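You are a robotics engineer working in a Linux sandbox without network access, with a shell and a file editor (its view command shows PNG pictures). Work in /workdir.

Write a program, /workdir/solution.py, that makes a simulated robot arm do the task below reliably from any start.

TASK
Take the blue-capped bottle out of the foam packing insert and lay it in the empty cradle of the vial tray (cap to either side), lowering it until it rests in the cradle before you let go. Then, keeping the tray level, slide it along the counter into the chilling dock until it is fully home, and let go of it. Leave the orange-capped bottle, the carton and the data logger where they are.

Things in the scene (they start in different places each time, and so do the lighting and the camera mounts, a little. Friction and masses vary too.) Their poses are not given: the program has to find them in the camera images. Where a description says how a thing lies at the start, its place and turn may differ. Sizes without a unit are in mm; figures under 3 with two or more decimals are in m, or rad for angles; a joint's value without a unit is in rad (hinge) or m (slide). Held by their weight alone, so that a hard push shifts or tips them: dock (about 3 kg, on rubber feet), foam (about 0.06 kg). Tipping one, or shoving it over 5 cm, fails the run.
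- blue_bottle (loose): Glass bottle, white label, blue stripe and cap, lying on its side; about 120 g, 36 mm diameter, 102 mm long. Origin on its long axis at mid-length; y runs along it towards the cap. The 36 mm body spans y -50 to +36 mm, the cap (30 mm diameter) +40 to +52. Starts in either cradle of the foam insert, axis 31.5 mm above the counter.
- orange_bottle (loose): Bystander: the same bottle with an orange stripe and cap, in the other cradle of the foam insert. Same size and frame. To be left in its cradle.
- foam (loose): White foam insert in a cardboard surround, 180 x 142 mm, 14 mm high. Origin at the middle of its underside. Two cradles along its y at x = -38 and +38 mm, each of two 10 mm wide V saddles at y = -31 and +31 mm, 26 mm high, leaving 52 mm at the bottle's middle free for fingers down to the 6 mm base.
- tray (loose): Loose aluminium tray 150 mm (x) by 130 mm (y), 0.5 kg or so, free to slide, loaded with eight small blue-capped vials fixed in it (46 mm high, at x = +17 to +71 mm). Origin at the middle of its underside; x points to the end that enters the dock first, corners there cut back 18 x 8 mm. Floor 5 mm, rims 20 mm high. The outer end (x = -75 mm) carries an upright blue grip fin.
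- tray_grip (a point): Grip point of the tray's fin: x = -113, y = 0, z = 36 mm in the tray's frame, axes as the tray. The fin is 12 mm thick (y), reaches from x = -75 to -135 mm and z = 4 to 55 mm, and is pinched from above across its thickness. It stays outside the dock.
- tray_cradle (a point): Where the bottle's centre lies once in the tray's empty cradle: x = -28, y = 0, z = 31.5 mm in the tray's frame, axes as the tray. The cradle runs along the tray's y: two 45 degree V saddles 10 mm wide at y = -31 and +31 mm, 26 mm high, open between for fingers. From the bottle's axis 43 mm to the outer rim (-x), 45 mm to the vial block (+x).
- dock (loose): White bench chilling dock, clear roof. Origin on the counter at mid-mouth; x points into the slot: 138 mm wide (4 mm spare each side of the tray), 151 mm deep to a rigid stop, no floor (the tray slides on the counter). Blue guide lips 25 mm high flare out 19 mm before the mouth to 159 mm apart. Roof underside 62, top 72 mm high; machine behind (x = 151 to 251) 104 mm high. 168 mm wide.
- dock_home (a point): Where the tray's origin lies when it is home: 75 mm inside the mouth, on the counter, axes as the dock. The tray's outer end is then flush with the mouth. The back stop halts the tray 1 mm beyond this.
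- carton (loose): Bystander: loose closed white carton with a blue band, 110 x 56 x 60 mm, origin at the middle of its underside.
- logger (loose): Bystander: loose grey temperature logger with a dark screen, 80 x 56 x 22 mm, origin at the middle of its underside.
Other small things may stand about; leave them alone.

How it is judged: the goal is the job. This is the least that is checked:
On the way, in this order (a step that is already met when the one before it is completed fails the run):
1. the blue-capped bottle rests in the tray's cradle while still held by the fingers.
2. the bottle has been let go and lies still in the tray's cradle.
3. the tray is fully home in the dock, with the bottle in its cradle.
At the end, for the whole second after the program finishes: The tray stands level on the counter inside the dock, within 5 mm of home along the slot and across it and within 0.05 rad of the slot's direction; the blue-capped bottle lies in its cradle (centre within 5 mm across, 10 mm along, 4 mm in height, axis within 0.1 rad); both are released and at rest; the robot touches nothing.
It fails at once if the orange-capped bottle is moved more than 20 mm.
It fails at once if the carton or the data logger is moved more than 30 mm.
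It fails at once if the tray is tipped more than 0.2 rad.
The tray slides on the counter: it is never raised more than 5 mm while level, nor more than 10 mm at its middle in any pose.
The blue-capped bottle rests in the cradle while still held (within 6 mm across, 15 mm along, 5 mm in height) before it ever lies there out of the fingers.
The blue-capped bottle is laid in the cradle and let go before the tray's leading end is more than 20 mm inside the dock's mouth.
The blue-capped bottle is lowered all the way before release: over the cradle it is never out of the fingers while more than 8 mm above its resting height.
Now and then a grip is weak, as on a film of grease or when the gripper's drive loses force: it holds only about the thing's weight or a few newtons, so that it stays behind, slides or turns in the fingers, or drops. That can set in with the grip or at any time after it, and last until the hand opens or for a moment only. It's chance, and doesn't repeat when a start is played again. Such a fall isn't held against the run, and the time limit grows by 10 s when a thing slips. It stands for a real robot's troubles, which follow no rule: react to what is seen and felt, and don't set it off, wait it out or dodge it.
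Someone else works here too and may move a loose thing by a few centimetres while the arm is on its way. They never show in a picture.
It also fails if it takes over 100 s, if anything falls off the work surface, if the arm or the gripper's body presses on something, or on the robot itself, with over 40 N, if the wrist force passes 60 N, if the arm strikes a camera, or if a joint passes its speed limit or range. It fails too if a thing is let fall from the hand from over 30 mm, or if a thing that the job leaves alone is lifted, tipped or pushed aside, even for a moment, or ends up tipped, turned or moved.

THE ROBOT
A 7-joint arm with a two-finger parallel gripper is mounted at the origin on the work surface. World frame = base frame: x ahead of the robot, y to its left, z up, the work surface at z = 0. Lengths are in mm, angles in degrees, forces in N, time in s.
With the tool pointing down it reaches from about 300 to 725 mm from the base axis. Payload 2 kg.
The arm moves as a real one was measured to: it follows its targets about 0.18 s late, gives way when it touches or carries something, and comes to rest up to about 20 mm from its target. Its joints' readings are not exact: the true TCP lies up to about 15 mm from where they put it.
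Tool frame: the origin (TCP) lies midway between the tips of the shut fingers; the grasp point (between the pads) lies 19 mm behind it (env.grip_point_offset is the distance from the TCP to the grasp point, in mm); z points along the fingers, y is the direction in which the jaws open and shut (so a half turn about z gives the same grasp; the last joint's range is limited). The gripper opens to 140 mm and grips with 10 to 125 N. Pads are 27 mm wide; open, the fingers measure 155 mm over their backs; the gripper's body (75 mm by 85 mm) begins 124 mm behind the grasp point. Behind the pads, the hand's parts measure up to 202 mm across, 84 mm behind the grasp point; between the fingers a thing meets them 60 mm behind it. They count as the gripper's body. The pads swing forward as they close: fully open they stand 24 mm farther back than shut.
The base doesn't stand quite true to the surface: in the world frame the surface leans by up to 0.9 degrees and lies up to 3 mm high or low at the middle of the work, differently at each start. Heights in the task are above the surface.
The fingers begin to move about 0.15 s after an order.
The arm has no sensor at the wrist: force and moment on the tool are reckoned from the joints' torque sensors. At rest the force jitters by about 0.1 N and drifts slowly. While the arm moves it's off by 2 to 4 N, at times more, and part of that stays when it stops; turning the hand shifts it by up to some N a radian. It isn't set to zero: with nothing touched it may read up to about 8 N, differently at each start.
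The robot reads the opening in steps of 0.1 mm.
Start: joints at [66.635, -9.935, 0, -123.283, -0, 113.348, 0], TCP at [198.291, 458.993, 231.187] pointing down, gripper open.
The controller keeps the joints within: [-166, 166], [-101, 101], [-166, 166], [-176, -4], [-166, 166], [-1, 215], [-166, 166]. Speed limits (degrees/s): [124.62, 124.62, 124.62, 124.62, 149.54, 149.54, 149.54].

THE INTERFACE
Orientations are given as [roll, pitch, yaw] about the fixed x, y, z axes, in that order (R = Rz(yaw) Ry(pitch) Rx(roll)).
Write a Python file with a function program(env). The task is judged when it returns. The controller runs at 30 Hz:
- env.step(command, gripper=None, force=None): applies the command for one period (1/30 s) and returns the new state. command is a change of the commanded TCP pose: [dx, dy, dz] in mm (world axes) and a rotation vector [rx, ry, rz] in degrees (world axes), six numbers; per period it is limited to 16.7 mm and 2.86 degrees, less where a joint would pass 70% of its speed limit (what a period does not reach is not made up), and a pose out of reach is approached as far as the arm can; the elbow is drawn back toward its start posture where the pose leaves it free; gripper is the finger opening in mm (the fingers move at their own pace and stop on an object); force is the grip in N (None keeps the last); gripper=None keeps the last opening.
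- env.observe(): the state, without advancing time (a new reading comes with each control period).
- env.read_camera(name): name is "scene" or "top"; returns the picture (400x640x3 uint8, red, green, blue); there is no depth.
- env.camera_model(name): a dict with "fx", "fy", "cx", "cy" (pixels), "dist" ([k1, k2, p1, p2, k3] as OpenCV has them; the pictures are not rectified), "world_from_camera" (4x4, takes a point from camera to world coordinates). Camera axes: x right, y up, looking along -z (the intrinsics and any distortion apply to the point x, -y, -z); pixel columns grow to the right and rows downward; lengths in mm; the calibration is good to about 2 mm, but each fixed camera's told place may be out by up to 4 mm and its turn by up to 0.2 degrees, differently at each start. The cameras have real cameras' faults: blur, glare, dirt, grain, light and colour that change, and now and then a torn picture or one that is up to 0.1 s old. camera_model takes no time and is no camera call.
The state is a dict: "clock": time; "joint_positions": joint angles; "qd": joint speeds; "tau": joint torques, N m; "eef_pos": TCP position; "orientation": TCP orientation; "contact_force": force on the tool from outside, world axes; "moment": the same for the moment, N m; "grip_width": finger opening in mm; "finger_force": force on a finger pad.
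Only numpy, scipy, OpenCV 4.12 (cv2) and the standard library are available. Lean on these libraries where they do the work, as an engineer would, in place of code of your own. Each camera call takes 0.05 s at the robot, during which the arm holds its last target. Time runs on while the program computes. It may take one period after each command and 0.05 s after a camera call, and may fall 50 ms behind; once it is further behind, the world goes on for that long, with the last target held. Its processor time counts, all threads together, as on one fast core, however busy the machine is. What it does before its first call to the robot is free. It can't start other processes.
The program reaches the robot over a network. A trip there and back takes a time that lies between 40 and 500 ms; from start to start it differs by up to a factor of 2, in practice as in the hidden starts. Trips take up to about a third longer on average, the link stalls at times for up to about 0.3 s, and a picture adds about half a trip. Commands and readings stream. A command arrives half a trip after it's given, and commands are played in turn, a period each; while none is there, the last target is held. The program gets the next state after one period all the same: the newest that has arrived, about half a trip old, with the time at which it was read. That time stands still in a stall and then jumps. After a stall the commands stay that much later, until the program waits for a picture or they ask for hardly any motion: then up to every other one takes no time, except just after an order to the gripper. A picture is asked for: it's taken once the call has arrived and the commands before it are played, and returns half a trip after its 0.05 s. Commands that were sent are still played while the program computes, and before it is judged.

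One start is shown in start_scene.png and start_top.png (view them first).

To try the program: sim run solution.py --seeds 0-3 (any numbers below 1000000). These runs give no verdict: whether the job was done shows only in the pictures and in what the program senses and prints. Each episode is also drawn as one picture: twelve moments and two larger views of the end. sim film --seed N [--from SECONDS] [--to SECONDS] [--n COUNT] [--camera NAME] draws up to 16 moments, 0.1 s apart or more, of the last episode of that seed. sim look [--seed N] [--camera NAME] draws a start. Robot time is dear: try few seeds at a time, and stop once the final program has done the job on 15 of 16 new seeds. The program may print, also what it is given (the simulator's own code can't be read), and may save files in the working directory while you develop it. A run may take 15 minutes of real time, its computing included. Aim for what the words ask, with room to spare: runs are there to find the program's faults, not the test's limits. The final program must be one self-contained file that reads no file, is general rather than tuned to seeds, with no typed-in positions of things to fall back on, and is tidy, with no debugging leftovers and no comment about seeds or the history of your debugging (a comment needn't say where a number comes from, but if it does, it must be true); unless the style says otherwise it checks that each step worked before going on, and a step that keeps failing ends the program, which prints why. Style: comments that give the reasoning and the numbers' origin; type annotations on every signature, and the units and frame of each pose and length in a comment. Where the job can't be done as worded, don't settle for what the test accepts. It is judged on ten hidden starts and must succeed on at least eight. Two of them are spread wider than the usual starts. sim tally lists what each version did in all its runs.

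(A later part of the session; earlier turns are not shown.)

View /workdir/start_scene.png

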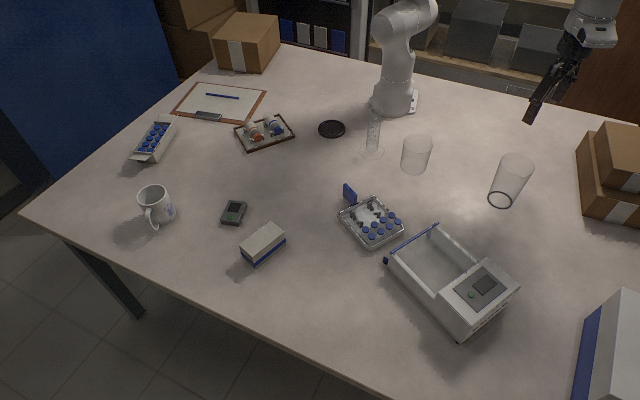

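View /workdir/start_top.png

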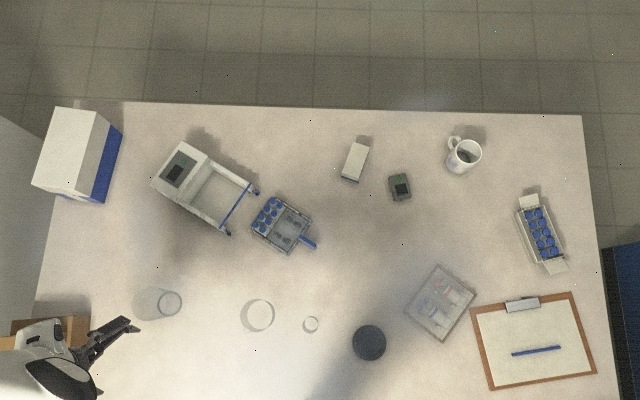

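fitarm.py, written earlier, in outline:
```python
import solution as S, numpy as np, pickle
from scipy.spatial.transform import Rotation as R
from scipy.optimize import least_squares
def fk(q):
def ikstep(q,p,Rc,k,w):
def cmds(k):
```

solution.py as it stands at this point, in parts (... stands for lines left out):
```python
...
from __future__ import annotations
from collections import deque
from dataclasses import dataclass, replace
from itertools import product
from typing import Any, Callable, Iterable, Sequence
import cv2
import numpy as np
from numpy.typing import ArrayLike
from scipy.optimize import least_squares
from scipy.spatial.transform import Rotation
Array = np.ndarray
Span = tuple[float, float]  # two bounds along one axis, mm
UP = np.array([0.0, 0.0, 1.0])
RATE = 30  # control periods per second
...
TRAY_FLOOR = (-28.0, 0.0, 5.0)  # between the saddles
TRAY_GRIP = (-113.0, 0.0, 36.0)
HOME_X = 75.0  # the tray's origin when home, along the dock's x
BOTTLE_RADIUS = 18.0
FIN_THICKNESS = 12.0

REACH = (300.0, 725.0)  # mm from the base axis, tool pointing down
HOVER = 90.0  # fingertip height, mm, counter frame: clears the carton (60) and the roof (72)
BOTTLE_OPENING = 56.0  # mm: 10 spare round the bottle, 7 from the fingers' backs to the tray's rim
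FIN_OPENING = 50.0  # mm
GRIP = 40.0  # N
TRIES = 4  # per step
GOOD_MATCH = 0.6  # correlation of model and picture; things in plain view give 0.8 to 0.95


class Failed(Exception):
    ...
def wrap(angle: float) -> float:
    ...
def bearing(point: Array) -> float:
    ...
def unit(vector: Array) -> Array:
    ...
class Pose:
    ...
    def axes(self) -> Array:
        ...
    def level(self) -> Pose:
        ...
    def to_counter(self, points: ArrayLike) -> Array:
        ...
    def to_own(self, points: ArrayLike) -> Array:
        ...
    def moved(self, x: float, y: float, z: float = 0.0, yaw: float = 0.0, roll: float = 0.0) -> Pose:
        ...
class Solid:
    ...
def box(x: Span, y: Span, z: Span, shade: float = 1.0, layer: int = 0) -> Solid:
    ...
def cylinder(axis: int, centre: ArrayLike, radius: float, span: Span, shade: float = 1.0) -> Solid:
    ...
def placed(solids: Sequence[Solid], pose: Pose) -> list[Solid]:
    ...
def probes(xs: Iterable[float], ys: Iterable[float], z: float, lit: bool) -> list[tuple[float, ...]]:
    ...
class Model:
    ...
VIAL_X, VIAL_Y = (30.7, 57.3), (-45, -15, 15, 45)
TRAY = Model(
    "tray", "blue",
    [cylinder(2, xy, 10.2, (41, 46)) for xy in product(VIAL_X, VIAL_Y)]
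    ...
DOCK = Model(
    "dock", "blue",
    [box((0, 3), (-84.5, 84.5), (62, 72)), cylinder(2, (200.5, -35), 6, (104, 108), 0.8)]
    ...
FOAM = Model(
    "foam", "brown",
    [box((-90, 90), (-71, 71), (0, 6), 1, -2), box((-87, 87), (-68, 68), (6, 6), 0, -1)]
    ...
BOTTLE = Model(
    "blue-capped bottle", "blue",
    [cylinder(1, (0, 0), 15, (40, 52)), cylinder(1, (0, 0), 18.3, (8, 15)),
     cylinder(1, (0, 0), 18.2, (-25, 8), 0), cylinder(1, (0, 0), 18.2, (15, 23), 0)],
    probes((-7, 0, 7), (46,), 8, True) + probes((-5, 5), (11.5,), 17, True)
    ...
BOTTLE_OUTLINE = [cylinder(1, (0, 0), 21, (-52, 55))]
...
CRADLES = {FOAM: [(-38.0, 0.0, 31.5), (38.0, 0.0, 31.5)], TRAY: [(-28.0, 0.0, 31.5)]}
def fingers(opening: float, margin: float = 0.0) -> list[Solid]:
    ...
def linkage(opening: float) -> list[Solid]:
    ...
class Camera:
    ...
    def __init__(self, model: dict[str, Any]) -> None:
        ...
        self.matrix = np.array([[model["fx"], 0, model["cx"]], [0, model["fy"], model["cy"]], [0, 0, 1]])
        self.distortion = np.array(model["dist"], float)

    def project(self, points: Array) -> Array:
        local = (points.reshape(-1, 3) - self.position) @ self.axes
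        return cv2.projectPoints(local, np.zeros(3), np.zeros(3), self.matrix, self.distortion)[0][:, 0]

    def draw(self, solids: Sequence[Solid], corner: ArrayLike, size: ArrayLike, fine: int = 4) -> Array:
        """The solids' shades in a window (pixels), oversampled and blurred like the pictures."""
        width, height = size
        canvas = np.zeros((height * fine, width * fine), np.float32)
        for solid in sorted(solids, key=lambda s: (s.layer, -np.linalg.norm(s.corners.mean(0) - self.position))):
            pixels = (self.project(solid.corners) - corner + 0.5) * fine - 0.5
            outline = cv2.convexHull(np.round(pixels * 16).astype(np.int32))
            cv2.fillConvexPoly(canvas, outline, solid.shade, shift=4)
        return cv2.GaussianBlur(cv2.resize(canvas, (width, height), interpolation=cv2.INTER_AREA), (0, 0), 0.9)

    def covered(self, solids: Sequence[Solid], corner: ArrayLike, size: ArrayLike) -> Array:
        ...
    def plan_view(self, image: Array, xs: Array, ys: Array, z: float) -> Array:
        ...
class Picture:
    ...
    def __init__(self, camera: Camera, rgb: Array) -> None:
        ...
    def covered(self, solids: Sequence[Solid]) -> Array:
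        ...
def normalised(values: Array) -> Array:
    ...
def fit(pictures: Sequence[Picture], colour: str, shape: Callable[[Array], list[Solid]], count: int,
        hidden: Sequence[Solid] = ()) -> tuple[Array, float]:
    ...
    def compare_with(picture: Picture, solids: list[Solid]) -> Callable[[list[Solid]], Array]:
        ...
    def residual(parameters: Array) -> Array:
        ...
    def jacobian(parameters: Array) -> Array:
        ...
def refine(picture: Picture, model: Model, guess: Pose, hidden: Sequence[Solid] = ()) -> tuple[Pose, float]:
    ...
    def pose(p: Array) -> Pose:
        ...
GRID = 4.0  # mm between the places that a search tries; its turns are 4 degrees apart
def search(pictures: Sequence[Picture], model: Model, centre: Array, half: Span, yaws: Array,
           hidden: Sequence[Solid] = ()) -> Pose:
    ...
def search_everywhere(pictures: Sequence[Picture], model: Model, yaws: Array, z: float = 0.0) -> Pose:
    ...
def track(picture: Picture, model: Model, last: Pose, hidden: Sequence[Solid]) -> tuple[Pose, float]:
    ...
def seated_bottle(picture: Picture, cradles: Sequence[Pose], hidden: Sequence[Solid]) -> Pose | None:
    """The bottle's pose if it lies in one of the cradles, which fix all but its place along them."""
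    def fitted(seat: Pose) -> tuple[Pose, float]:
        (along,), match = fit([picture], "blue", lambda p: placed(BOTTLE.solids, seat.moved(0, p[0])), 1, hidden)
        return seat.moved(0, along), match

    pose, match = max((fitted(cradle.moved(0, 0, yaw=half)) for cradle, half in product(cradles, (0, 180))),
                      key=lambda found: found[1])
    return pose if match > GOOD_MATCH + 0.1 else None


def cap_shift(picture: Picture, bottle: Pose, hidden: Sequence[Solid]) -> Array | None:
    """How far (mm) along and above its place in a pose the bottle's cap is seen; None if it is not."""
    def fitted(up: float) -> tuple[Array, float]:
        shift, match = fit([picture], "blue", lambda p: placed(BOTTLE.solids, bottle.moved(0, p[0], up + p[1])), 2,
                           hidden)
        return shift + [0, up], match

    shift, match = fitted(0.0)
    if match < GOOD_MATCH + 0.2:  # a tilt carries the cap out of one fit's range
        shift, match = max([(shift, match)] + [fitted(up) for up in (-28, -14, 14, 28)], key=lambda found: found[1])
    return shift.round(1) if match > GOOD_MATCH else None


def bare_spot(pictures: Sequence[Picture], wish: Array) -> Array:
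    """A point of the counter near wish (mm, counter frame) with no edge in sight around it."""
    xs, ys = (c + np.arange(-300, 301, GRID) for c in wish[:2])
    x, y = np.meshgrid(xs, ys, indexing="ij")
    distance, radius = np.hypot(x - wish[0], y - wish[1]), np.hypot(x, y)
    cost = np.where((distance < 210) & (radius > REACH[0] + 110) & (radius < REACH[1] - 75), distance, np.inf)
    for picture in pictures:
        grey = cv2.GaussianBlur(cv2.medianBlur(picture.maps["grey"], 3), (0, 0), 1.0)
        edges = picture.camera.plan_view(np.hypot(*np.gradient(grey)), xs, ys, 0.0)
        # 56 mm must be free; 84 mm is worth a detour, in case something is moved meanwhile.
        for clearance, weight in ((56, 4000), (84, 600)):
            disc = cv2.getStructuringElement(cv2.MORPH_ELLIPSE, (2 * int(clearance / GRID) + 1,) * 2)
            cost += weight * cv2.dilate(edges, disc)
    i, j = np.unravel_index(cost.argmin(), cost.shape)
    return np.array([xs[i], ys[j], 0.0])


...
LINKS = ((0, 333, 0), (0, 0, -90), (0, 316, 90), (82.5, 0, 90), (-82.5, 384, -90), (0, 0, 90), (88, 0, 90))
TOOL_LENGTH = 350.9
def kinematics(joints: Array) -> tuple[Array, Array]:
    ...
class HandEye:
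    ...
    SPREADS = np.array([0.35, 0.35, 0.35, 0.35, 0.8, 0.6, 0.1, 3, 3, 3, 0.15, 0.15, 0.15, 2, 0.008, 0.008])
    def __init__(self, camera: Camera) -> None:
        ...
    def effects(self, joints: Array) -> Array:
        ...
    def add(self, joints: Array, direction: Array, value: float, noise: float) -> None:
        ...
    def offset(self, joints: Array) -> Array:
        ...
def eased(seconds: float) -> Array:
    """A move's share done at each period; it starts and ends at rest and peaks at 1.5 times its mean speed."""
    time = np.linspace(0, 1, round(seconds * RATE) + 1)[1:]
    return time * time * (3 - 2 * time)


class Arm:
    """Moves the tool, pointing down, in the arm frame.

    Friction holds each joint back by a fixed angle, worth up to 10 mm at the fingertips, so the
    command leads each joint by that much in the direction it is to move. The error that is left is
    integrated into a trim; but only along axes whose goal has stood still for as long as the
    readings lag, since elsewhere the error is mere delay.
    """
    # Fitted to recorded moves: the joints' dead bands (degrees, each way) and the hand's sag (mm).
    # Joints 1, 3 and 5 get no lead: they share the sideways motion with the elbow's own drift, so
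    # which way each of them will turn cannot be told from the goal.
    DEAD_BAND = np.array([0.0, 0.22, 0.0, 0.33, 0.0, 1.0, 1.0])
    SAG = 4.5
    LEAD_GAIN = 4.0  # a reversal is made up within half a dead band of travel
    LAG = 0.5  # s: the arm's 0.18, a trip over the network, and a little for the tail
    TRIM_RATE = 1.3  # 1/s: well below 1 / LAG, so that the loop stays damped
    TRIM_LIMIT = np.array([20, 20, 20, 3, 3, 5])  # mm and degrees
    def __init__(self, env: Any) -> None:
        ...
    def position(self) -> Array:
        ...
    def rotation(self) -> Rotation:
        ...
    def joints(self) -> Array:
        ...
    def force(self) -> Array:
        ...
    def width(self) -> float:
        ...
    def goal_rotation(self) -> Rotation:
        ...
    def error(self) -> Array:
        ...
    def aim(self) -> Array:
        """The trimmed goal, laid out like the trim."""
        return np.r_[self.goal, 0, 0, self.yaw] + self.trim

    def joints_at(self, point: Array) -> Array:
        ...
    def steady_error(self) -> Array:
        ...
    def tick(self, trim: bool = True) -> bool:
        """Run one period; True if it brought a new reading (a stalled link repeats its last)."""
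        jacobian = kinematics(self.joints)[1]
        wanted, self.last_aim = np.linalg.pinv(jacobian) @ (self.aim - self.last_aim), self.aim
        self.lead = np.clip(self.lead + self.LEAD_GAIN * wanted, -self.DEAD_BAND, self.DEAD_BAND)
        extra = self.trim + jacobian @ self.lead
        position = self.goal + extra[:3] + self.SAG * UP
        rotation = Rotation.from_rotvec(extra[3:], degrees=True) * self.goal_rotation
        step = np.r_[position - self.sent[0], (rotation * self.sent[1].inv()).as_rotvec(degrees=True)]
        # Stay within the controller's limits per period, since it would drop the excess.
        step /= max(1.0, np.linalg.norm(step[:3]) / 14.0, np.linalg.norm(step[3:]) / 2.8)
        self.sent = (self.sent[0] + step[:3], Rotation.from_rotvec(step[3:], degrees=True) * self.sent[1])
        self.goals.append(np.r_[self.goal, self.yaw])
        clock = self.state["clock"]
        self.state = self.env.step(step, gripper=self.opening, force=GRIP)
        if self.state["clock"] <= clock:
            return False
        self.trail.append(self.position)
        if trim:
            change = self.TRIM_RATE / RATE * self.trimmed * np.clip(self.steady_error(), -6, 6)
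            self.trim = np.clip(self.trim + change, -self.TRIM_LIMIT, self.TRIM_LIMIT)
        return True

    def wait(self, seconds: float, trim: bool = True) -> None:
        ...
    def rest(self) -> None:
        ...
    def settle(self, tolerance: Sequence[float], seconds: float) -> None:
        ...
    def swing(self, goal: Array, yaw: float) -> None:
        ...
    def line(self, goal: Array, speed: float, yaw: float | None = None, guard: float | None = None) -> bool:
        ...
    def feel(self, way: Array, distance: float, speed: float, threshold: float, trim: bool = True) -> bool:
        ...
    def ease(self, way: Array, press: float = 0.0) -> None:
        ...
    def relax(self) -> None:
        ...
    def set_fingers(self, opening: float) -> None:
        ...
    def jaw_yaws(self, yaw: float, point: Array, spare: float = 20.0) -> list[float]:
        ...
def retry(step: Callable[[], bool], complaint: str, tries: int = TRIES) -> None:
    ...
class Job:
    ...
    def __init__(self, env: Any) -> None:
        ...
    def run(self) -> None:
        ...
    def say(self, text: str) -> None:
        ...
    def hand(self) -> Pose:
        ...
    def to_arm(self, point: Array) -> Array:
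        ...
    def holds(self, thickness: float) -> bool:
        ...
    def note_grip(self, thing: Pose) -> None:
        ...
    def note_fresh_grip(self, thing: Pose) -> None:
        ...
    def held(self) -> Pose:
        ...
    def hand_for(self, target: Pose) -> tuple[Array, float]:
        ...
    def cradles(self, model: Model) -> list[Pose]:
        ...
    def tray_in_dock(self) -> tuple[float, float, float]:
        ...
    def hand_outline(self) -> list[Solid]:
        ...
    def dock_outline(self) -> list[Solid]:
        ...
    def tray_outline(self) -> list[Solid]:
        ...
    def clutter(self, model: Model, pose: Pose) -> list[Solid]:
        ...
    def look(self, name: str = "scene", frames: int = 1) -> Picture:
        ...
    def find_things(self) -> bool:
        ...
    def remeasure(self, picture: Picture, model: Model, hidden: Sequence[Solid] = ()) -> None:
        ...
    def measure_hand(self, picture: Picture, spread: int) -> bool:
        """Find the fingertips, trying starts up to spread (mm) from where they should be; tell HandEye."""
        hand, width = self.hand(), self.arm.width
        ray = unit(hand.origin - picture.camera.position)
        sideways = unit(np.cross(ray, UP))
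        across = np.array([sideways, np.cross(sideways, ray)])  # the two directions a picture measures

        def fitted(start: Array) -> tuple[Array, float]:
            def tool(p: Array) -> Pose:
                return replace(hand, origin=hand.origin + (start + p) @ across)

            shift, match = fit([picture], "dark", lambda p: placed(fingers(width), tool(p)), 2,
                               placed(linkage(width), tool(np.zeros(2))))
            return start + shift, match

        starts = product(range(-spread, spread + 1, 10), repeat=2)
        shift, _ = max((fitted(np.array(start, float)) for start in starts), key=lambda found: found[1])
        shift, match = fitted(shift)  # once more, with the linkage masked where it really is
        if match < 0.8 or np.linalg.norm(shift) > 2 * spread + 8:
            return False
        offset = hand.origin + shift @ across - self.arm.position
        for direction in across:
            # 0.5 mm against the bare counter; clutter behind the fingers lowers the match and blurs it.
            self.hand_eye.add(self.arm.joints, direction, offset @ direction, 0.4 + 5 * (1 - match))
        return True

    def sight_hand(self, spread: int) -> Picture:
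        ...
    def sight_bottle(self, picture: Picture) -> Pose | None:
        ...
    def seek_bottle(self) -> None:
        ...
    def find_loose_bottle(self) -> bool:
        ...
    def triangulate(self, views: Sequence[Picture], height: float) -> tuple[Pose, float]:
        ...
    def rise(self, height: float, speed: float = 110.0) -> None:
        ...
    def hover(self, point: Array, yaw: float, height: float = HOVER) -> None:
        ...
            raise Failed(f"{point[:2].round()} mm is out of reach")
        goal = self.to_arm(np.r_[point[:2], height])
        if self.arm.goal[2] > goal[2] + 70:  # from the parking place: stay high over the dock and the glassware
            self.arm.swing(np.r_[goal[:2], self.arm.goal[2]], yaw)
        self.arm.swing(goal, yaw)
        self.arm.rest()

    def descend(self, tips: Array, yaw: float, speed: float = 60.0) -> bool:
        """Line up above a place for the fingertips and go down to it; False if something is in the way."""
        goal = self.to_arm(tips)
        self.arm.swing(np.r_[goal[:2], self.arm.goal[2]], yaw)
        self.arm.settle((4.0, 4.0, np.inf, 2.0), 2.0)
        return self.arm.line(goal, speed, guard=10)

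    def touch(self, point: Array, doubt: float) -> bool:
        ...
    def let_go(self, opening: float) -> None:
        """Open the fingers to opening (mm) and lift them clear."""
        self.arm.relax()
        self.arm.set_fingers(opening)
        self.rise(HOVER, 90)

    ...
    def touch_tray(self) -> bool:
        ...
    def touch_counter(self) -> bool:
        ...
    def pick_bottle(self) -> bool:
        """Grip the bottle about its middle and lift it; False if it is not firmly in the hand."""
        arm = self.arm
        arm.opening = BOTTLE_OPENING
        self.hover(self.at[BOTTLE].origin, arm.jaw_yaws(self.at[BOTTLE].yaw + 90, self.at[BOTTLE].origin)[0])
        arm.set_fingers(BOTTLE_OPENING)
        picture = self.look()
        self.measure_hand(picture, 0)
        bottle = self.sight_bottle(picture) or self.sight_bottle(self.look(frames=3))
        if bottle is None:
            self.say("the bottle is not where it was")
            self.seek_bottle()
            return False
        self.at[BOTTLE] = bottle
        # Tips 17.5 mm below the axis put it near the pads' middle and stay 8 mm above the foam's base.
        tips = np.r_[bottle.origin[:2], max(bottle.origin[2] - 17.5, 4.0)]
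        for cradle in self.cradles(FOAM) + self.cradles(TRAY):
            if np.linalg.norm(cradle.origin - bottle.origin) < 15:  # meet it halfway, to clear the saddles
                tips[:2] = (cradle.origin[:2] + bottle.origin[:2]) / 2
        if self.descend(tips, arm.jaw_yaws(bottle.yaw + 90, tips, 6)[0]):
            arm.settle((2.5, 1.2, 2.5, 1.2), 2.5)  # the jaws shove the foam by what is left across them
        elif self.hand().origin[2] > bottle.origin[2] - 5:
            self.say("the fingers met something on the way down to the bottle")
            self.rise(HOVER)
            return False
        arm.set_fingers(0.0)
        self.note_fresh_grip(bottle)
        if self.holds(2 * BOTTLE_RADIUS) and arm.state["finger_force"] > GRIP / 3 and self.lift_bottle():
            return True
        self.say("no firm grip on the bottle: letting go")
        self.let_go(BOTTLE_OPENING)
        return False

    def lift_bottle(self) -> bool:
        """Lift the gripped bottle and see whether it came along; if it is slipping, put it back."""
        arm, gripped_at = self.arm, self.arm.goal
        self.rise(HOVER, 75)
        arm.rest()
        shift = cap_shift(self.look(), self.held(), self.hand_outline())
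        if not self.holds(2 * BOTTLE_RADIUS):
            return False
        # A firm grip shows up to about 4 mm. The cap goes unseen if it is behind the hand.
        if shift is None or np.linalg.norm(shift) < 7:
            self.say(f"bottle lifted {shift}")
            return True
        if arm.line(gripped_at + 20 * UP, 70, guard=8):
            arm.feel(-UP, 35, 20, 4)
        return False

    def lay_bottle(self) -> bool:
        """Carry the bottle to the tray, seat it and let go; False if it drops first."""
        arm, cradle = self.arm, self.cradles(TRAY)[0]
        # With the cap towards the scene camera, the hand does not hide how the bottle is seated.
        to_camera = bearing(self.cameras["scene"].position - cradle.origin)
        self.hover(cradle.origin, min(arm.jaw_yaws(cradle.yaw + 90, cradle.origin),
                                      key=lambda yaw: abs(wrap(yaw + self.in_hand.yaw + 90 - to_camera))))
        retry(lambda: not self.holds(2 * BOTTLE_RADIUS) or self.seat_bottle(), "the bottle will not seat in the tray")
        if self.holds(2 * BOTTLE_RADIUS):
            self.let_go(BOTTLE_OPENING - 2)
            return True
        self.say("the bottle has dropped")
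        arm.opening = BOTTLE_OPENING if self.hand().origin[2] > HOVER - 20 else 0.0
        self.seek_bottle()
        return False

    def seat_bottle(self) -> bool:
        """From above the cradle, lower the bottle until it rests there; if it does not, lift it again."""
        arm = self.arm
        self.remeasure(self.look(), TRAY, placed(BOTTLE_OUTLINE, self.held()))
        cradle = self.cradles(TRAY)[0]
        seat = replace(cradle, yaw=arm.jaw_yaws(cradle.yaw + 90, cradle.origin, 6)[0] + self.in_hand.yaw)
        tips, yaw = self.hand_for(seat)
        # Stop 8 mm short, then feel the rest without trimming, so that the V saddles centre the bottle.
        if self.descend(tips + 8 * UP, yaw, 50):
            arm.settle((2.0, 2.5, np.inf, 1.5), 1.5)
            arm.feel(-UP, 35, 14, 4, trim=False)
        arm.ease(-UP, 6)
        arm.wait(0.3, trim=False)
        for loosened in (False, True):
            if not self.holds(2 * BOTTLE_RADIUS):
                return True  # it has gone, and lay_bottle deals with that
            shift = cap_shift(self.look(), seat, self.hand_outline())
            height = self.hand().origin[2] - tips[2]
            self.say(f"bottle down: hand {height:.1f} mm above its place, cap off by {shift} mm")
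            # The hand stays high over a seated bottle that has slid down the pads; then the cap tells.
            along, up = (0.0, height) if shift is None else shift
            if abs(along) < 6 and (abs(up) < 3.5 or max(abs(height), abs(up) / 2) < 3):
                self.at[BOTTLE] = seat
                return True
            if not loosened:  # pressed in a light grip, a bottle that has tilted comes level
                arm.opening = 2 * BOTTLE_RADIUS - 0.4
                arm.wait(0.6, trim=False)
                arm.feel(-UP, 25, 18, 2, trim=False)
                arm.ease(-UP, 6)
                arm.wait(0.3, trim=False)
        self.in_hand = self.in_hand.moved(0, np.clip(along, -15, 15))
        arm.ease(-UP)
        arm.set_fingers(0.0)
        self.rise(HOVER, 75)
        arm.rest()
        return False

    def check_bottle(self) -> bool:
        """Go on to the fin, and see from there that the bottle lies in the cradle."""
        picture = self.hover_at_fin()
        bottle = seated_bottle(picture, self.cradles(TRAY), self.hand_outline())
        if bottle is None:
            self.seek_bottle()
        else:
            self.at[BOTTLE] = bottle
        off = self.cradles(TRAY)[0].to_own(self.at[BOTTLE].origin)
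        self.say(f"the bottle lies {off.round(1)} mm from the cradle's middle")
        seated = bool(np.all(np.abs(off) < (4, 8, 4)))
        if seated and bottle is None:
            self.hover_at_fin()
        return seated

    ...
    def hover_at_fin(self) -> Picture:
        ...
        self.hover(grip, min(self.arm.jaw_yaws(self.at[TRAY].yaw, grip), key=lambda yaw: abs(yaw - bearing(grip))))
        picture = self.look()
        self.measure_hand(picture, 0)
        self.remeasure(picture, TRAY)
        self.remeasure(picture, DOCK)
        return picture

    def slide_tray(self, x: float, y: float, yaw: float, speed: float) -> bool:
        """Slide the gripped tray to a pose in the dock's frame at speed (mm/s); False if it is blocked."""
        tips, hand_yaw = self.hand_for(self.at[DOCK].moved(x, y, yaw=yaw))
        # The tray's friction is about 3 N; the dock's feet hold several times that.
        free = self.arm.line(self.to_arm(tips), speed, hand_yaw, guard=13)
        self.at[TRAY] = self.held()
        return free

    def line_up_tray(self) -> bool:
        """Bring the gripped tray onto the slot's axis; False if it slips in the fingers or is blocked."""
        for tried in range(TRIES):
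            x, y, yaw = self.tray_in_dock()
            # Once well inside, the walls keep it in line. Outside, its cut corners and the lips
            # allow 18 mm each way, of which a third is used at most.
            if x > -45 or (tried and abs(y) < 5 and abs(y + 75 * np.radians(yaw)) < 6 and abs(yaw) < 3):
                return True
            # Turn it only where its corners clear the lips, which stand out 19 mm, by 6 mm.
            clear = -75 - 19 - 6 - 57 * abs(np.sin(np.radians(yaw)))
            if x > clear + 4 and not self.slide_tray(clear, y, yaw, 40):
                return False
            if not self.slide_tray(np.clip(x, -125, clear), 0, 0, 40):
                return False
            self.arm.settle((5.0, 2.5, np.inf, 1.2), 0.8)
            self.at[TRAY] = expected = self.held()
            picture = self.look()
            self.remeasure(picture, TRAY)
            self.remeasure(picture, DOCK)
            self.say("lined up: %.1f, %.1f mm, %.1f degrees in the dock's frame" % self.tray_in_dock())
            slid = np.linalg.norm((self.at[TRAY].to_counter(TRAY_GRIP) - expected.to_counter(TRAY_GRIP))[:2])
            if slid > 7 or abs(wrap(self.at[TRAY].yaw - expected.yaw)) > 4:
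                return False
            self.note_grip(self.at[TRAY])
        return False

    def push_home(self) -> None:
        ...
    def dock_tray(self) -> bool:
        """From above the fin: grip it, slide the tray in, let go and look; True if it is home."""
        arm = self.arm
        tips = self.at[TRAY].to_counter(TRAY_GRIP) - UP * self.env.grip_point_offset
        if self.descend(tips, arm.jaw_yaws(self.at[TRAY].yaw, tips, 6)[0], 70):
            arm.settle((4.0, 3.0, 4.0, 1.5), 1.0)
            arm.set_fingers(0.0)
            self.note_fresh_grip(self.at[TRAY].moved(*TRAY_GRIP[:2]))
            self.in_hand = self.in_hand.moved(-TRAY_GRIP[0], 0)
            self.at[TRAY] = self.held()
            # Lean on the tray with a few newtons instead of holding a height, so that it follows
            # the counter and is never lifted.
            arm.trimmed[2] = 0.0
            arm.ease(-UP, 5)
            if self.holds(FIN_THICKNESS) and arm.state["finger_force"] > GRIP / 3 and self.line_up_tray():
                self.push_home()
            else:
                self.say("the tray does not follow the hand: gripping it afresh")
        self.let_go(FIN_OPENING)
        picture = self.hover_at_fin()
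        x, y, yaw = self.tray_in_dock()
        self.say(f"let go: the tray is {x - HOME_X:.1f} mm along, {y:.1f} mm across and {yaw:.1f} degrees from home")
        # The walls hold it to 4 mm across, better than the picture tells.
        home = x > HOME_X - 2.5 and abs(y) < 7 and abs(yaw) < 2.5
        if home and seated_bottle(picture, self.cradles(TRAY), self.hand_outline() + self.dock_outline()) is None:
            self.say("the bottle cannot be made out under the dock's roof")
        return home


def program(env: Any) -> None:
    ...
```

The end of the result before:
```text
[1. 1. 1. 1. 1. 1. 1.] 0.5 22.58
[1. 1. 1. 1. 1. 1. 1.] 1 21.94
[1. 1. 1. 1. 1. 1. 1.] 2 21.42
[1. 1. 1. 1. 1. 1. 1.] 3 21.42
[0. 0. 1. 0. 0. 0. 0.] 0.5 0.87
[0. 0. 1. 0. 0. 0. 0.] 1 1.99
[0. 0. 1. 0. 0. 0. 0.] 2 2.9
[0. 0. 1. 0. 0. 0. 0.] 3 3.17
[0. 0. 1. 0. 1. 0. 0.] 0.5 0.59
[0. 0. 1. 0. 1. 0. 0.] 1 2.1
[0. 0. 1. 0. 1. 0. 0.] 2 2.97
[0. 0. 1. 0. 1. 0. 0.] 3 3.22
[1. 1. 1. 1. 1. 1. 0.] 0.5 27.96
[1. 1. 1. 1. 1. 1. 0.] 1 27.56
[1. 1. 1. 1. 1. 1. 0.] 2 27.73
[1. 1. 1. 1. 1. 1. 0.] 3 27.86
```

```bash
cd /workdir; cat > fit2.py <<'E'
from fitarm import *
QC,Q,Z,best=pickle.load(open('d/qc.pkl','rb'));N,n,_=Q.shape
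J=np.array([[S.kinematics(q)[1] for q in r] for r in Q]);W=np.array([1,1,1,4,4,3.])
sp=np.linalg.norm(np.einsum('abij,abj->abi',J,np.gradient(Q,axis=1)*30)*W,axis=2)
from scipy.ndimage import maximum_filter1d
w=(maximum_filter1d(-Z,15,axis=1)<-24)/(1+(maximum_filter1d(sp,9,axis=1)/70)**2);w[:,:150]=0
def sim(p):
    d,tau,sag=p[:7],p[7:14],p[14:17];U=np.stack([np.stack([np.interp(np.arange(n)-p[17+r],np.arange(n),QC[r,:,j]) for j in range(7)],1) for r in range(N)])
    U[:,:,[1,3,5]]+=sag;q=Q[:,0].copy();o=np.zeros_like(Q);a=1-np.exp(-1/30/tau)
    for i in range(n): e=U[:,i]-q;q=q+a*(e-np.clip(e,-d,d));o[:,i]=q
    return np.einsum('abij,abj->abi',J,o-Q)
r=least_squares(lambda p:(sim(p)*W*w[...,None]).ravel(),np.r_[.2,.2,.15,.3,.9,1,1.2,[.15]*7,.2,-.2,0,[7]*N],loss='soft_l1',diff_step=None,x_scale=np.r_[[.1]*17,[1]*N],max_nfev=30)
print(best,'\nd',r.x[:7],'\ntau',r.x[7:14],'\nsag',r.x[14:17],r.x[17:]);print(np.median(abs(sim(r.x)[w>.5]),0))
E
OMP_NUM_THREADS=1 python3 fit2.py
```

```text
(np.float64(0.5892531167907786), 0.5, array([0., 0., 1., 0., 1., 0., 0.])) 
d [0.234 0.248 0.215 0.336 1.128 0.837 1.02 ] 
tau [0.025 0.049 0.002 0.092 0.051 0.115 0.053] 
sag [ 0.427 -0.055  0.345] [10.268 13.705 11.796 12.006 13.92  14.081 13.958 11.883 13.16 ]
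[1.763 1.242 1.08  0.217 0.238 0.229]
/workdir/fit2.py:10: RuntimeWarning: overflow encountered in multiply
  for i in range(n): e=U[:,i]-q;q=q+a*(e-np.clip(e,-d,d));o[:,i]=q
/workdir/fit2.py:12: RuntimeWarning: overflow encountered in multiply
  r=least_squares(lambda p:(sim(p)*W*w[...,None]).ravel(),np.r_[.2,.2,.15,.3,.9,1,1.2,[.15]*7,.2,-.2,0,[7]*N],loss='soft_l1',diff_step=None,x_scale=np.r_[[.1]*17,[1]*N],max_nfev=30)
/workdir/fit2.py:12: RuntimeWarning: invalid value encountered in multiply
  r=least_squares(lambda p:(sim(p)*W*w[...,None]).ravel(),np.r_[.2,.2,.15,.3,.9,1,1.2,[.15]*7,.2,-.2,0,[7]*N],loss='soft_l1',diff_step=None,x_scale=np.r_[[.1]*17,[1]*N],max_nfev=30)
```

```bash
cd /workdir; cat > tune.py <<'E'
from fitarm import *
import sys
from multiprocessing import Pool
class Env:
    def __init__(s,rng,p,yaw):
        q=np.array([5.,10,-12,-120,1,130,-7-yaw]);s.p=p.copy();s.R=R.from_euler('xz',[180,yaw],degrees=True)
        for i in range(12): q=ikstep(q,s.p,s.R,0,0)
        s.q=q.copy();s.qc=q.copy();s.t=0;s.d=np.array([.23,.25,.21,.34,1.13,.85,1.2])*rng.uniform(.7,1.35,7);s.a=1-np.exp(-1/30/np.array([.03,.05,.02,.09,.05,.115,.05]))
        s.buf=[s.st()]*rng.integers(10,16);s.L=[];s.sag=np.array([0,.42,0,-.05,0,.34,0])*rng.uniform(.6,1.4)
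    def st(s):
        p,r,_=fk(s.q);return dict(clock=s.t,eef_pos=p,orientation=r.as_euler('xyz',degrees=True),joint_positions=s.q.copy(),grip_width=56.,contact_force=np.zeros(3))
    def observe(s): return s.buf[0]
    def step(s,c,**k):
        s.p=s.p+c[:3];s.R=R.from_rotvec(c[3:],degrees=True)*s.R;s.qc=ikstep(s.qc,s.p,s.R,.5,np.array([0,0,1,0,1,0,0]))
        e=s.qc+s.sag-s.q;s.q+=s.a*(e-np.clip(e,-s.d,s.d));s.t+=1/30;s.buf=s.buf[1:]+[s.st()];s.L.append(s.buf[-1]['eef_pos']);return s.buf[0]
    def pause(s,n):
        for i in range(n): s.step(np.zeros(6))
def make(v):
    class A(S.Arm):
        DEAD_BAND=np.array(v['db']);TRIM_RATE=1.;LAG=v['lag'];LEAD_GAIN=v['lg']
        def steady_error(s):
            e=super().steady_error();e=e-np.clip(e,-np.array(v['dz']),v['dz']);mv=np.linalg.norm(s.goals[0][:3]-s.goals[-1][:3])>10
            return e*np.r_[[v['kp']*(v['mv'] if mv else 1)]*3,[v['kr']]*3]
        @property
        def aim(s): return np.r_[s.goal,0,0,s.yaw]+s.trim*v['tf']
    return A
def trial(a):
    v,seed=a;rng=np.random.default_rng(seed);yaw=rng.choice([-90,70])+rng.uniform(-25,25);p=np.array([rng.uniform(430,560),-130,20.]);env=Env(rng,p,yaw);A=make(v)(env)
    A.line(A.goal+[0,0,70],130);g=np.array([rng.uniform(400,600),rng.uniform(-400,-250),90.]);A.swing(g,yaw);A.rest();env.pause(20);A.state=env.observe();t=env.t
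    g=g+np.r_[rng.normal(0,2,2),0];A.swing(g,yaw);A.settle((4,4,np.inf,2),2);n=len(env.L);A.line(g-[0,0,76],60,guard=10);A.settle(v['tol'],2.5);t=env.t-t;A.wait(.9,False)
    P=np.array(env.L[n:]);e=A.error;return np.hypot(*(P[P[:,2]<52,:2]-g[:2]).T).max(),*abs(A.goal_rotation.inv().apply(e[:3])),np.hypot(*e[3:5]),abs(e[5]),t
B=dict(db=[0,.22,0,.33,0,1,1],lag=.5,lg=4,dz=[0]*6,kp=1.3,kr=1.3,mv=1,tf=1,tol=(2.5,1.2,2.5,1.2))
T=(2.5,1.2,2.5,1.8);Z=[0,0,0,.8,.8,.8]
V={'now':{},'lag.6':dict(lag=.6),'tf0':dict(tf=0),'kr0':dict(kr=0,tol=T),'dz':dict(dz=Z,tol=T),'dz mv.4':dict(dz=Z,tol=T,mv=.4),'dz tf0':dict(dz=Z,tol=T,tf=0),'dz tf.4':dict(dz=Z,tol=T,tf=.4),
'dz mv.4 db':dict(dz=Z,tol=T,mv=.4,db=[.2,.24,.18,.33,0,.85,1]),'dz mv.4 db lg12':dict(dz=Z,tol=T,mv=.4,db=[.2,.24,.18,.33,0,.85,1],lg=12,tf=.2),'dz lg12':dict(dz=Z,tol=T,lg=12,tf=.2,db=[0,.24,0,.33,0,.85,1]),'kp.9':dict(dz=Z,tol=T,kp=.9,lag=.6),'nolead':dict(dz=Z,tol=T,db=[0]*7)}
if len(sys.argv)>1: V=eval(sys.argv[1])
with Pool(4) as P:
    for k,v in V.items():
        r=np.array(P.map(trial,[({**B,**v},s) for s in range(28)]));print(f'{k:18s} mean',r.mean(0).round(1),'max',r.max(0).round(1),flush=True)
E
echo "wander along across z tilt yaw time"; time OMP_NUM_THREADS=1 python3 tune.py
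```

```text
wander along across z tilt yaw time
now                mean [3.9 1.5 1.3 0.8 0.4 0.4 3.3] max [6.2 4.7 3.3 2.  0.9 1.4 4.6]
lag.6              mean [3.9 1.3 1.4 0.7 0.4 0.4 3.3] max [6.6 3.5 4.8 1.9 1.  1.4 4.6]
tf0                mean [4.4 1.  1.1 0.7 0.4 0.2 3.9] max [9.2 4.2 3.  2.5 0.9 0.8 6. ]
kr0                mean [3.8 1.1 0.6 0.7 0.5 0.7 3. ] max [8.6 3.2 2.3 2.2 1.  1.9 4.3]
dz                 mean [3.7 1.1 0.6 0.6 0.5 0.5 3. ] max [8.6 3.  2.3 2.2 0.9 1.1 4.1]
dz mv.4            mean [3.7 1.  0.8 0.8 0.5 0.5 2.8] max [7.4 2.2 2.5 2.3 0.9 1.  3.8]
dz tf0             mean [4.2 1.  0.7 1.  0.6 0.6 3.2] max [10.9  3.2  3.2  2.4  0.9  1.5  5.3]
dz tf.4            mean [3.8 1.  0.5 1.  0.5 0.5 3. ] max [8.4 3.2 2.4 2.3 0.9 1.5 5. ]
dz mv.4 db         mean [4.7 2.  1.3 0.6 0.6 0.6 3.3] max [9.9 4.2 3.1 1.5 0.9 1.5 5.7]
dz mv.4 db lg12    mean [4.1 1.3 1.1 0.7 0.5 0.6 3. ] max [10.3  5.   3.4  1.7  0.9  1.6  5.6]
dz lg12            mean [4.  1.  0.8 0.8 0.6 0.5 3. ] max [10.6  3.1  3.4  1.8  0.9  1.3  4.2]
kp.9               mean [3.6 1.  0.7 0.8 0.5 0.5 3. ] max [7.9 2.6 2.6 2.1 0.9 1.1 4.6]
nolead             mean [6.5 0.9 1.  0.7 0.8 0.5 3.4] max [10.9  2.3  2.5  2.7  1.2  1.3  5.1]

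real	0m42.804s
user	2m32.096s
sys	0m0.218s
```

```bash
cd /workdir; python3 - <<'E'
s=open('tune.py').read()
s=s.replace("        @property\n        def aim","""        def tick(s,trim=True):
            q=s.joints;J=S.kinematics(q)[1];s.lead=np.clip(s.lead+s.LEAD_GAIN*(np.eye(7)-np.linalg.pinv(J)@J)@(-v['k']/30*q*[0,0,1,0,1,0,0]),-s.DEAD_BAND,s.DEAD_BAND);return super().tick(trim)
        @property
        def aim""").replace("B=dict(","B=dict(k=0,sp=60,").replace("g-[0,0,76],60","g-[0,0,76],v['sp']").replace("range(28)","range(40)")
s=s.replace("if len(sys.argv)>1:","B.update(dz=Z,tol=T)\nif len(sys.argv)>1:")
open('tune.py','w').write(s)
E
OMP_NUM_THREADS=1 python3 tune.py "{'base':dict(mv=.6),'k':dict(k=.5,db=[.2,.24,.18,.33,1,.85,1],mv=.6),'k tf0':dict(k=.5,db=[.2,.24,.18,.33,1,.85,1],tf=0,mv=.6),'k tf.3':dict(k=.5,db=[.2,.24,.18,.33,.8,.85,1],tf=.3,mv=.6),'k 5only':dict(k=.5,db=[0,.24,0,.33,.7,.85,1],tf=.5,mv=.6),'k 13':dict(k=.5,db=[.15,.24,.15,.33,0,.85,1],tf=.5,mv=.6),'slow':dict(sp=45,mv=.7,tf=.6),'slow kp1.6':dict(sp=45,kp=1.6,tf=.5),'slow35':dict(sp=36,tf=.6),'dz1':dict(sp=45,tf=.6,dz=[0,0,0,1.2,1.2,1.0],kp=1.2)}"
```

```text
base               mean [3.7 1.1 0.8 0.8 0.5 0.5 2.8] max [8.  3.  2.7 2.5 0.9 1.  4.3]
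k                  mean [3.8 0.8 0.9 0.7 0.3 0.3 2.4] max [8.9 2.4 3.6 2.7 0.9 1.  4. ]
k tf0              mean [3.9 0.7 0.9 1.  0.3 0.3 2.7] max [8.6 2.3 3.4 2.2 1.  0.9 4.9]
k tf.3             mean [3.9 0.7 1.2 1.1 0.3 0.3 2.7] max [8.6 3.1 5.4 5.1 1.  1.1 4.9]
k 5only            mean [4.  0.6 1.2 0.9 0.3 0.2 2.5] max [8.8 2.6 5.1 4.4 1.  1.  4.2]
k 13               mean [4.1 1.1 1.  0.7 0.5 0.4 2.8] max [9.2 2.9 4.8 3.8 1.  1.2 4.3]
slow               mean [3.  0.9 0.5 0.6 0.6 0.5 3.1] max [7.3 2.8 1.9 1.8 0.9 1.3 3.8]
slow kp1.6         mean [3.  0.9 0.5 0.7 0.6 0.5 3.2] max [7.8 2.8 2.9 1.9 0.9 1.2 4.6]
slow35             mean [2.4 0.7 0.4 0.6 0.6 0.5 3.5] max [6.5 2.6 1.7 2.  0.9 1.1 4.3]
dz1                mean [2.9 0.9 0.4 0.7 0.6 0.6 3.2] max [7.4 2.9 1.8 1.8 1.3 1.5 4. ]
```

```bash
cd /workdir; cat > p6.py <<'E'
s=open('solution.py').read()
def rep(a,b,n=1):
    global s
    assert s.count(a)==n,(s.count(a),a); s=s.replace(a,b)
def between(a,b,new):
    global s
    i=s.index(a);j=s.index(b,i);s=s[:i]+new+s[j:]
# servo
rep('''    LAG = 0.5  # s: the arm's 0.18, a trip over the network, and a little for the tail
    TRIM_RATE = 1.3  # 1/s: well below 1 / LAG, so that the loop stays damped
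''','''    LAG = 0.5  # s from a command to the reading that shows it: the arm's own lag and the network's
    TRIM_RATE = 1.2  # 1/s: well below 1 / LAG, so that the loop stays damped
    # Turns within the wrist's dead band are let be: chasing them swings the fingertips about.
    TRIM_IGNORES = np.array([0, 0, 0, 1.2, 1.2, 1.0])  # mm and degrees
''')
rep('''        """The trimmed goal, laid out like the trim."""
        return np.r_[self.goal, 0, 0, self.yaw] + self.trim''','''        """What steers the lead, laid out like the trim; the trim counts less, or the two would hunt."""
        return np.r_[self.goal, 0, 0, self.yaw] + 0.6 * self.trim''')
rep('''            change = self.TRIM_RATE / RATE * self.trimmed * np.clip(self.steady_error(), -6, 6)
''','''            error = np.clip(self.steady_error(), -6, 6)  # more is a stall of the link, or a contact
            error -= np.clip(error, -self.TRIM_IGNORES, self.TRIM_IGNORES)
            change = self.TRIM_RATE / RATE * self.trimmed * error
''')
rep('settle((4.0, 4.0, np.inf, 2.0), 2.0)','settle((4.0, 3.0, np.inf, 2.5), 2.0)')
rep('settle((2.5, 1.2, 2.5, 1.2), 2.5)','settle((2.5, 1.2, 2.5, 2.0), 2.5)')
rep('settle((5.0, 2.5, np.inf, 1.2), 0.8)','settle((5.0, 2.5, np.inf, 2.0), 0.8)')
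rep('settle((4.0, 3.0, 4.0, 1.5), 1.0)','settle((4.0, 3.0, 4.0, 2.0), 1.0)')
rep('yaw: float, speed: float = 60.0) -> bool:\n        """Line up above a place for the fingertips and go down to it; False if something is in the way."""',
    'yaw: float, speed: float) -> bool:\n        """Line up above a place for the fingertips and go down to it at speed (mm/s); False if blocked."""')
rep('arm.jaw_yaws(bottle.yaw + 90, tips, 6)[0]):','arm.jaw_yaws(bottle.yaw + 90, tips, 6)[0], 45):')
# openings
rep('''BOTTLE_OPENING = 56.0  # mm: 10 spare round the bottle, 7 from the fingers' backs to the tray's rim
''','''WIDE_OPENING = 66.0  # mm: 15 spare each side of the bottle, 17 from a finger's back to its neighbour
TRAY_OPENING = 54.0  # mm: 9 spare each side of the bottle, 8 from a finger's back to the tray's rim
''')
rep('''        arm.opening = BOTTLE_OPENING
''','''        on_tray = np.linalg.norm(self.at[BOTTLE].origin - self.at[TRAY].origin) < 100
        arm.opening = opening = TRAY_OPENING if on_tray else WIDE_OPENING
''')
rep('arm.set_fingers(BOTTLE_OPENING)','arm.set_fingers(opening)')
rep('self.let_go(BOTTLE_OPENING)','self.let_go(opening)')
rep('self.let_go(BOTTLE_OPENING - 2)','self.let_go(TRAY_OPENING)')
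rep('''        arm.opening = BOTTLE_OPENING if self.hand().origin[2] > HOVER - 20 else 0.0
''','')
# image-plane shifts
rep('''    def draw(self, solids''','''    def across(self, point: Array) -> Array:
        """The two unit vectors, sideways and upwards, along which a picture can measure a point."""
        ray = unit(point - self.position)
        sideways = unit(np.cross(ray, UP))
        return np.array([sideways, np.cross(sideways, ray)])

    def draw(self, solids''')
between('        ray = unit(hand.origin','\n        def fitted','        across = picture.camera.across(hand.origin)\n')
rep('''        if match < 0.8 or np.linalg.norm(shift) > 2 * spread + 8:''','''        # A wide search needs a clearer match than one that only confirms what is known.
        if match < (0.8 if spread else 0.7) or np.linalg.norm(shift) > 2 * spread + 8:''')
between('def cap_shift','def bare_spot','''def cap_shift(picture: Picture, bottle: Pose, hidden: Sequence[Solid]) -> tuple[float, float, float] | None:
    """How far (mm) the bottle's cap is seen from its place in a pose; None if it is not seen.

    Returns the whole shift across the line of sight, the slide along the bottle's axis that
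    best explains it, and what that leaves unexplained.
    """
    across = picture.camera.across(bottle.origin)

    def fitted(start: Array) -> tuple[Array, float]:
        def shape(p: Array) -> list[Solid]:
            return placed(BOTTLE.solids, replace(bottle, origin=bottle.origin + (start + p) @ across))

        shift, match = fit([picture], "blue", shape, 2, hidden)
        return start + shift, match

    shift, match = fitted(np.zeros(2))
    if match < GOOD_MATCH + 0.2:  # a tilt carries the cap out of one fit's range
        shift, match = max([(shift, match)] + [fitted(np.array([0.0, up])) for up in (-22, -11, 11, 22)],
                           key=lambda found: found[1])
    if match < GOOD_MATCH:
        return None
    axis = across @ bottle.axes[:, 1]  # never short: the camera looks down on the bottle
    along = shift @ axis / (axis @ axis)
    return np.linalg.norm(shift), along, np.linalg.norm(shift - along * axis)


''')
between('        # A firm grip shows up','        if arm.line(gripped_at','''        # A firm grip shows up to about 4 mm. The cap goes unseen if it is behind the hand.
        self.say("bottle lifted" + ("" if shift is None else f", its cap {shift[0]:.1f} mm from where it should be"))
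        if shift is None or shift[0] < 6:
            return True
''')
between('        # Stop 8 mm short','    def check_bottle','''        # Stop 8 mm short, then feel the rest without trimming, so that the V saddles centre the bottle.
        if self.descend(tips + 8 * UP, yaw, 50):
            arm.settle((2.0, 2.5, np.inf, 2.0), 1.5)
            self.press_down(4)
        if self.hand().origin[2] > tips[2] + 3 and self.holds(2 * BOTTLE_RADIUS):
            # It has slid or tilted in the fingers. Pressed in a light grip, it comes level.
            arm.opening = 2 * BOTTLE_RADIUS - 0.4
            arm.wait(0.6, trim=False)
            self.press_down(3)
        shift = cap_shift(self.look(), seat, self.hand_outline())
        if not self.holds(2 * BOTTLE_RADIUS):
            return True  # it has gone, and lay_bottle deals with that
        height = self.hand().origin[2] - tips[2]
        _, along, aside = shift or (0.0, 0.0, abs(height))
        self.say(f"bottle down: hand {height:.1f} mm high, cap {along:.1f} mm along and {aside:.1f} mm aside")
        # The hand stays high over a seated bottle that has slid down the pads; then the cap tells.
        down = abs(height) < 3 or (height > 0 and aside < 3)
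        if down and abs(along) < 6.5:
            self.at[BOTTLE] = seat
            return True
        arm.ease(-UP)
        arm.set_fingers(0.0)
        if down:
            self.note_fresh_grip(seat.moved(0, along))
        self.rise(self.hand().origin[2] + 25 if down else HOVER, 75)
        arm.rest()
        return False

    def press_down(self, threshold: float) -> None:
        """Lower the bottle until the force has risen by threshold (N), and keep it lightly pressed."""
        self.arm.feel(-UP, 40, 14, threshold, trim=False)
        self.arm.ease(-UP, 6)
        self.arm.wait(0.3, trim=False)

''')
rep('''allow 18 mm each way, of which a third is used at most.
            if x > -45 or (tried and abs(y) < 5 and abs(y + 75 * np.radians(yaw)) < 6 and abs(yaw) < 3):''',
'''allow 18 mm each way, and push_home still takes out the error that was measured.
            if x > -45 or (tried and abs(y) < 7 and abs(y + 75 * np.radians(yaw)) < 9 and abs(yaw) < 3.5):''')
rep('x > HOME_X - 2.5','x > HOME_X - 3')
open('solution.py','w').write(s)
E
python3 p6.py; sed -i 's/speed=60\.)/speed)/' tail.py
cat > f1.py <<'E'
_st={}
def fault(j,g,f):
    # test rig: let the bottle go in mid-carry, once
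    a=j.arm;t=a.state['clock']
    if 't' not in _st and j.holds(36) and a.position[2]>70 and a.position[1]>-170 and a.position[1]<0: _st['t']=t
    return (60. if 't' in _st and t<_st['t']+.7 else g),f
E
cat solution.py tail.py > dev.py; sim run dev.py --seeds 8;  cat solution.py tail.py f1.py > devf.py; sim run devf.py --seeds 2-3
```

```text
seed 8: ran (55.91 s, 2.89 s of it while the program computed)
  peaks (forces smoothed over 0.04 s; joint_speed as a share of its limit): {'wrist_N': 10.52, 'joint_speed': 0.61}
  printed:
      1.9 s  tray at [505. 279.] mm, 59.2 degrees, match 0.91
      1.9 s  dock at [551. 389.] mm, 63.9 degrees, match 0.95
      1.9 s  foam at [ 431. -387.] mm, 155.0 degrees, match 0.94
      6.9      hand True [494. 253. 124.] [-0.3  5.2  0.4]
               track tray [0. 0.] 0.0 0.92
      9.7      descend True wander [7.2 3.9]
     16.4      descend True wander [3.7 3.9]
     17.9      hand True [ 399. -185.   19.] [ 1.5 -0.3 -0.3]
     19.9 s  the fingertips are [ 0.7  4.  -2.9] mm from their reading
     22.6      hand True [ 391. -376.   89.] [ 1.2  1.  -0.4]
               track foam [0. 0.] 0.0 0.94
     24.8      descend True wander [0.6 1.3]
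     25.6      gripped err [-0.4 -1.2  1.4] [ 0.  -0.7 -1. ] 33.9 40
     27.9 s  bottle lifted, its cap 2.4 mm from where it should be
               track tray [ 2.4 -0.7] -0.4 0.93
     34.4      descend True wander [1.2 1.5]
     36.5 s  bottle down: hand 0.2 mm high, cap 2.6 mm along and 0.5 mm aside
     40.6      hand True [449. 187.  91.] [ 0.3 -0.  -0. ]
               track tray [ 0.7 -1.1] -1.0 0.92
               track dock [ 0.1 -0.1] 0.1 0.93
     40.6 s  the bottle lies [-0.  -2.1  0. ] mm from the cradle's middle
     42.3      descend True wander [3.  4.6]
     44.0      gripped err [ 0.2  0.3 -0.7] [0.7 0.2 0.2] 10.8 40
               track tray [-0.5 -2.9] 0.2 0.94
               track dock [0.1 0. ] -0.0 0.93
     45.2 s  lined up: -116.9, -5.1 mm, -1.4 degrees in the dock's frame
     54.4      hand True [537. 354.  91.] [ 0.7 -0.3 -0.1]
               track tray [-1.   0.2] -0.1 0.9
               track dock [ 0.1 -0.1] 0.0 0.91
     54.4 s  let go: the tray is -1.3 mm along, -1.2 mm across and -0.7 degrees from home
    DONE
    saved 11
seed 8 drawn, picture: /workdir/pics/film_25_8.png
1 run
seed 2: ran (54.58 s, 2.51 s of it while the program computed)
  peaks (forces smoothed over 0.04 s; joint_speed as a share of its limit): {'wrist_N': 10.67, 'joint_speed': 0.64}
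  printed:
      1.1 s  tray at [518. 151.] mm, 32.9 degrees, match 0.89
      1.1 s  dock at [610. 232.] mm, 48.8 degrees, match 0.89
      1.1 s  foam at [ 570. -235.] mm, 170.6 degrees, match 0.93
      6.3      hand True [497. 131. 124.] [-2.6 10.6  0.6]
               track tray [ 0.1 -0.1] 0.0 0.9
      8.4      descend True wander [2.7 0.6]
     13.8      descend True wander [0.6 2.7]
     14.6      hand True [545. -52.  16.] [ 2.7 -0.5  0.5]
     16.6 s  the fingertips are [ 0.1 11.  -1.2] mm from their reading
     18.9      hand True [ 603. -240.   88.] [-0.1  2.1 -0.1]
               track foam [0. 0.] 0.0 0.93
     22.1      descend True wander [0.6 3.4]
     25.0      gripped err [-0.3 -0.4 -0.1] [-0.5  0.2 -0.3] 34.0 40
     26.9 s  bottle lifted, its cap 0.7 mm from where it should be
               track tray [ 0.4 -0.1] 0.2 0.96
     32.9      descend True wander [2.6 4.9]
     35.5 s  bottle down: hand 0.4 mm high, cap -1.0 mm along and 0.9 mm aside
     39.5      hand True [425.  92.  92.] [0.  0.2 0. ]
               track tray [ 0.2 -0.2] -0.2 0.9
               track dock [0. 0.] 0.0 0.89
     39.5 s  the bottle lies [-0.   1.7  0. ] mm from the cradle's middle
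     41.1      descend True wander [3.9 1.6]
     41.9      gripped err [-3.6 -1.5  4.7] [-0.4  0.2 -0.5] 10.6 39
               track tray [ 0.7 -2.3] -1.3 0.94
               track dock [-0.   1.4] -0.2 0.89
     44.4 s  lined up: -121.3, -1.5 mm, -0.6 degrees in the dock's frame
     53.0      hand True [588. 207.  91.] [ 0.  0. -0.]
               track tray [-1.7  0. ] -0.5 0.83
               track dock [0. 0.] 0.0 0.86
     53.0 s  let go: the tray is -0.3 mm along, -1.5 mm across and -1.2 degrees from home
    DONE
    saved 13
seed 3: ran (54.31 s, 2.38 s of it while the program computed)
  peaks (forces smoothed over 0.04 s; joint_speed as a share of its limit): {'wrist_N': 17.67, 'joint_speed': 0.65}
  printed:
      1.4 s  tray at [551.  98.] mm, 47.6 degrees, match 0.91
      1.4 s  dock at [613. 216.] mm, 59.8 degrees, match 0.90
      1.4 s  foam at [ 455. -285.] mm, 169.8 degrees, match 0.94
      6.7      hand True [535.  74. 124.] [-2.9  7.3  0.2]
               track tray [0. 0.] 0.0 0.92
      8.5      descend True wander [2.3 0.7]
     13.3      descend True wander [1.9 7.7]
     14.2      hand True [ 494. -116.   21.] [ 2.8 -1.4  0.3]
     16.7 s  the fingertips are [2.5 6.2 1.8] mm from their reading
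     18.9      hand True [ 423. -278.   91.] [ 0.3  2.6 -0.2]
               track foam [-0.  0.] 0.0 0.94
     21.9      descend True wander [1.3 5.4]
     22.9      gripped err [ 2.2 -3.8  4.2] [-0.   0.3 -0.4] 33.7 40
     24.8 s  bottle lifted, its cap 2.2 mm from where it should be
     27.9 s  the bottle has dropped
               track foam [-3.9  0.5] -0.7 0.95
               track tray [ 0.5 -0. ] -0.2 0.9
     33.1 s  the bottle is at [503. -19.  18.] mm
     37.9      hand True [503. -26.  83.] [ 0.1  0.  -0. ]
     40.3      descend False wander [3.9 1.8]
     40.3 s  the fingers met something on the way down to the bottle
     41.8      hand True [507. -19.  93.] [0.2 0.1 0. ]
     43.5      descend False wander [1.7 0.7]
     43.5 s  the fingers met something on the way down to the bottle
     45.0      hand True [507. -22.  94.] [0.  0.1 0. ]
     46.5      descend False wander [2.5 0.6]
     46.5 s  the fingers met something on the way down to the bottle
     48.0      hand True [507. -23.  94.] [-0.  0.  0.]
     49.5      descend False wander [2.7 0.3]
     49.5 s  the fingers met something on the way down to the bottle
     50.9      hand True [508. -25.  94.] [0.  0.1 0. ]
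     52.4      descend False wander [2.3 0.4]
     52.4 s  the fingers met something on the way down to the bottle
    Traceback (most recent call last):
      File "/workdir/devf.py", line 1220, in program
        box['j']=J(P()); box['j'].run(); print('DONE')
                         ~~~~~~~~~~~~^^
      File "/workdir/devf.py", line 701, in run
        retry(lambda: self.pick_bottle() and self.lay_bottle() and self.check_bottle(),
        ~~~~~^^^^^^^^^^^^^^^^^^^^^^^^^^^^^^^^^^^^^^^^^^^^^^^^^^^^^^^^^^^^^^^^^^^^^^^^^^
      File "/workdir/devf.py", line 677, in retry
        raise Failed(complaint)
    program.Failed: the bottle could not be brought into the tray's cradle
    
    saved 12
seed 2 drawn, picture: /workdir/pics/film_27_2.png
seed 3 drawn, picture: /workdir/pics/film_27_3.png
2 run
```

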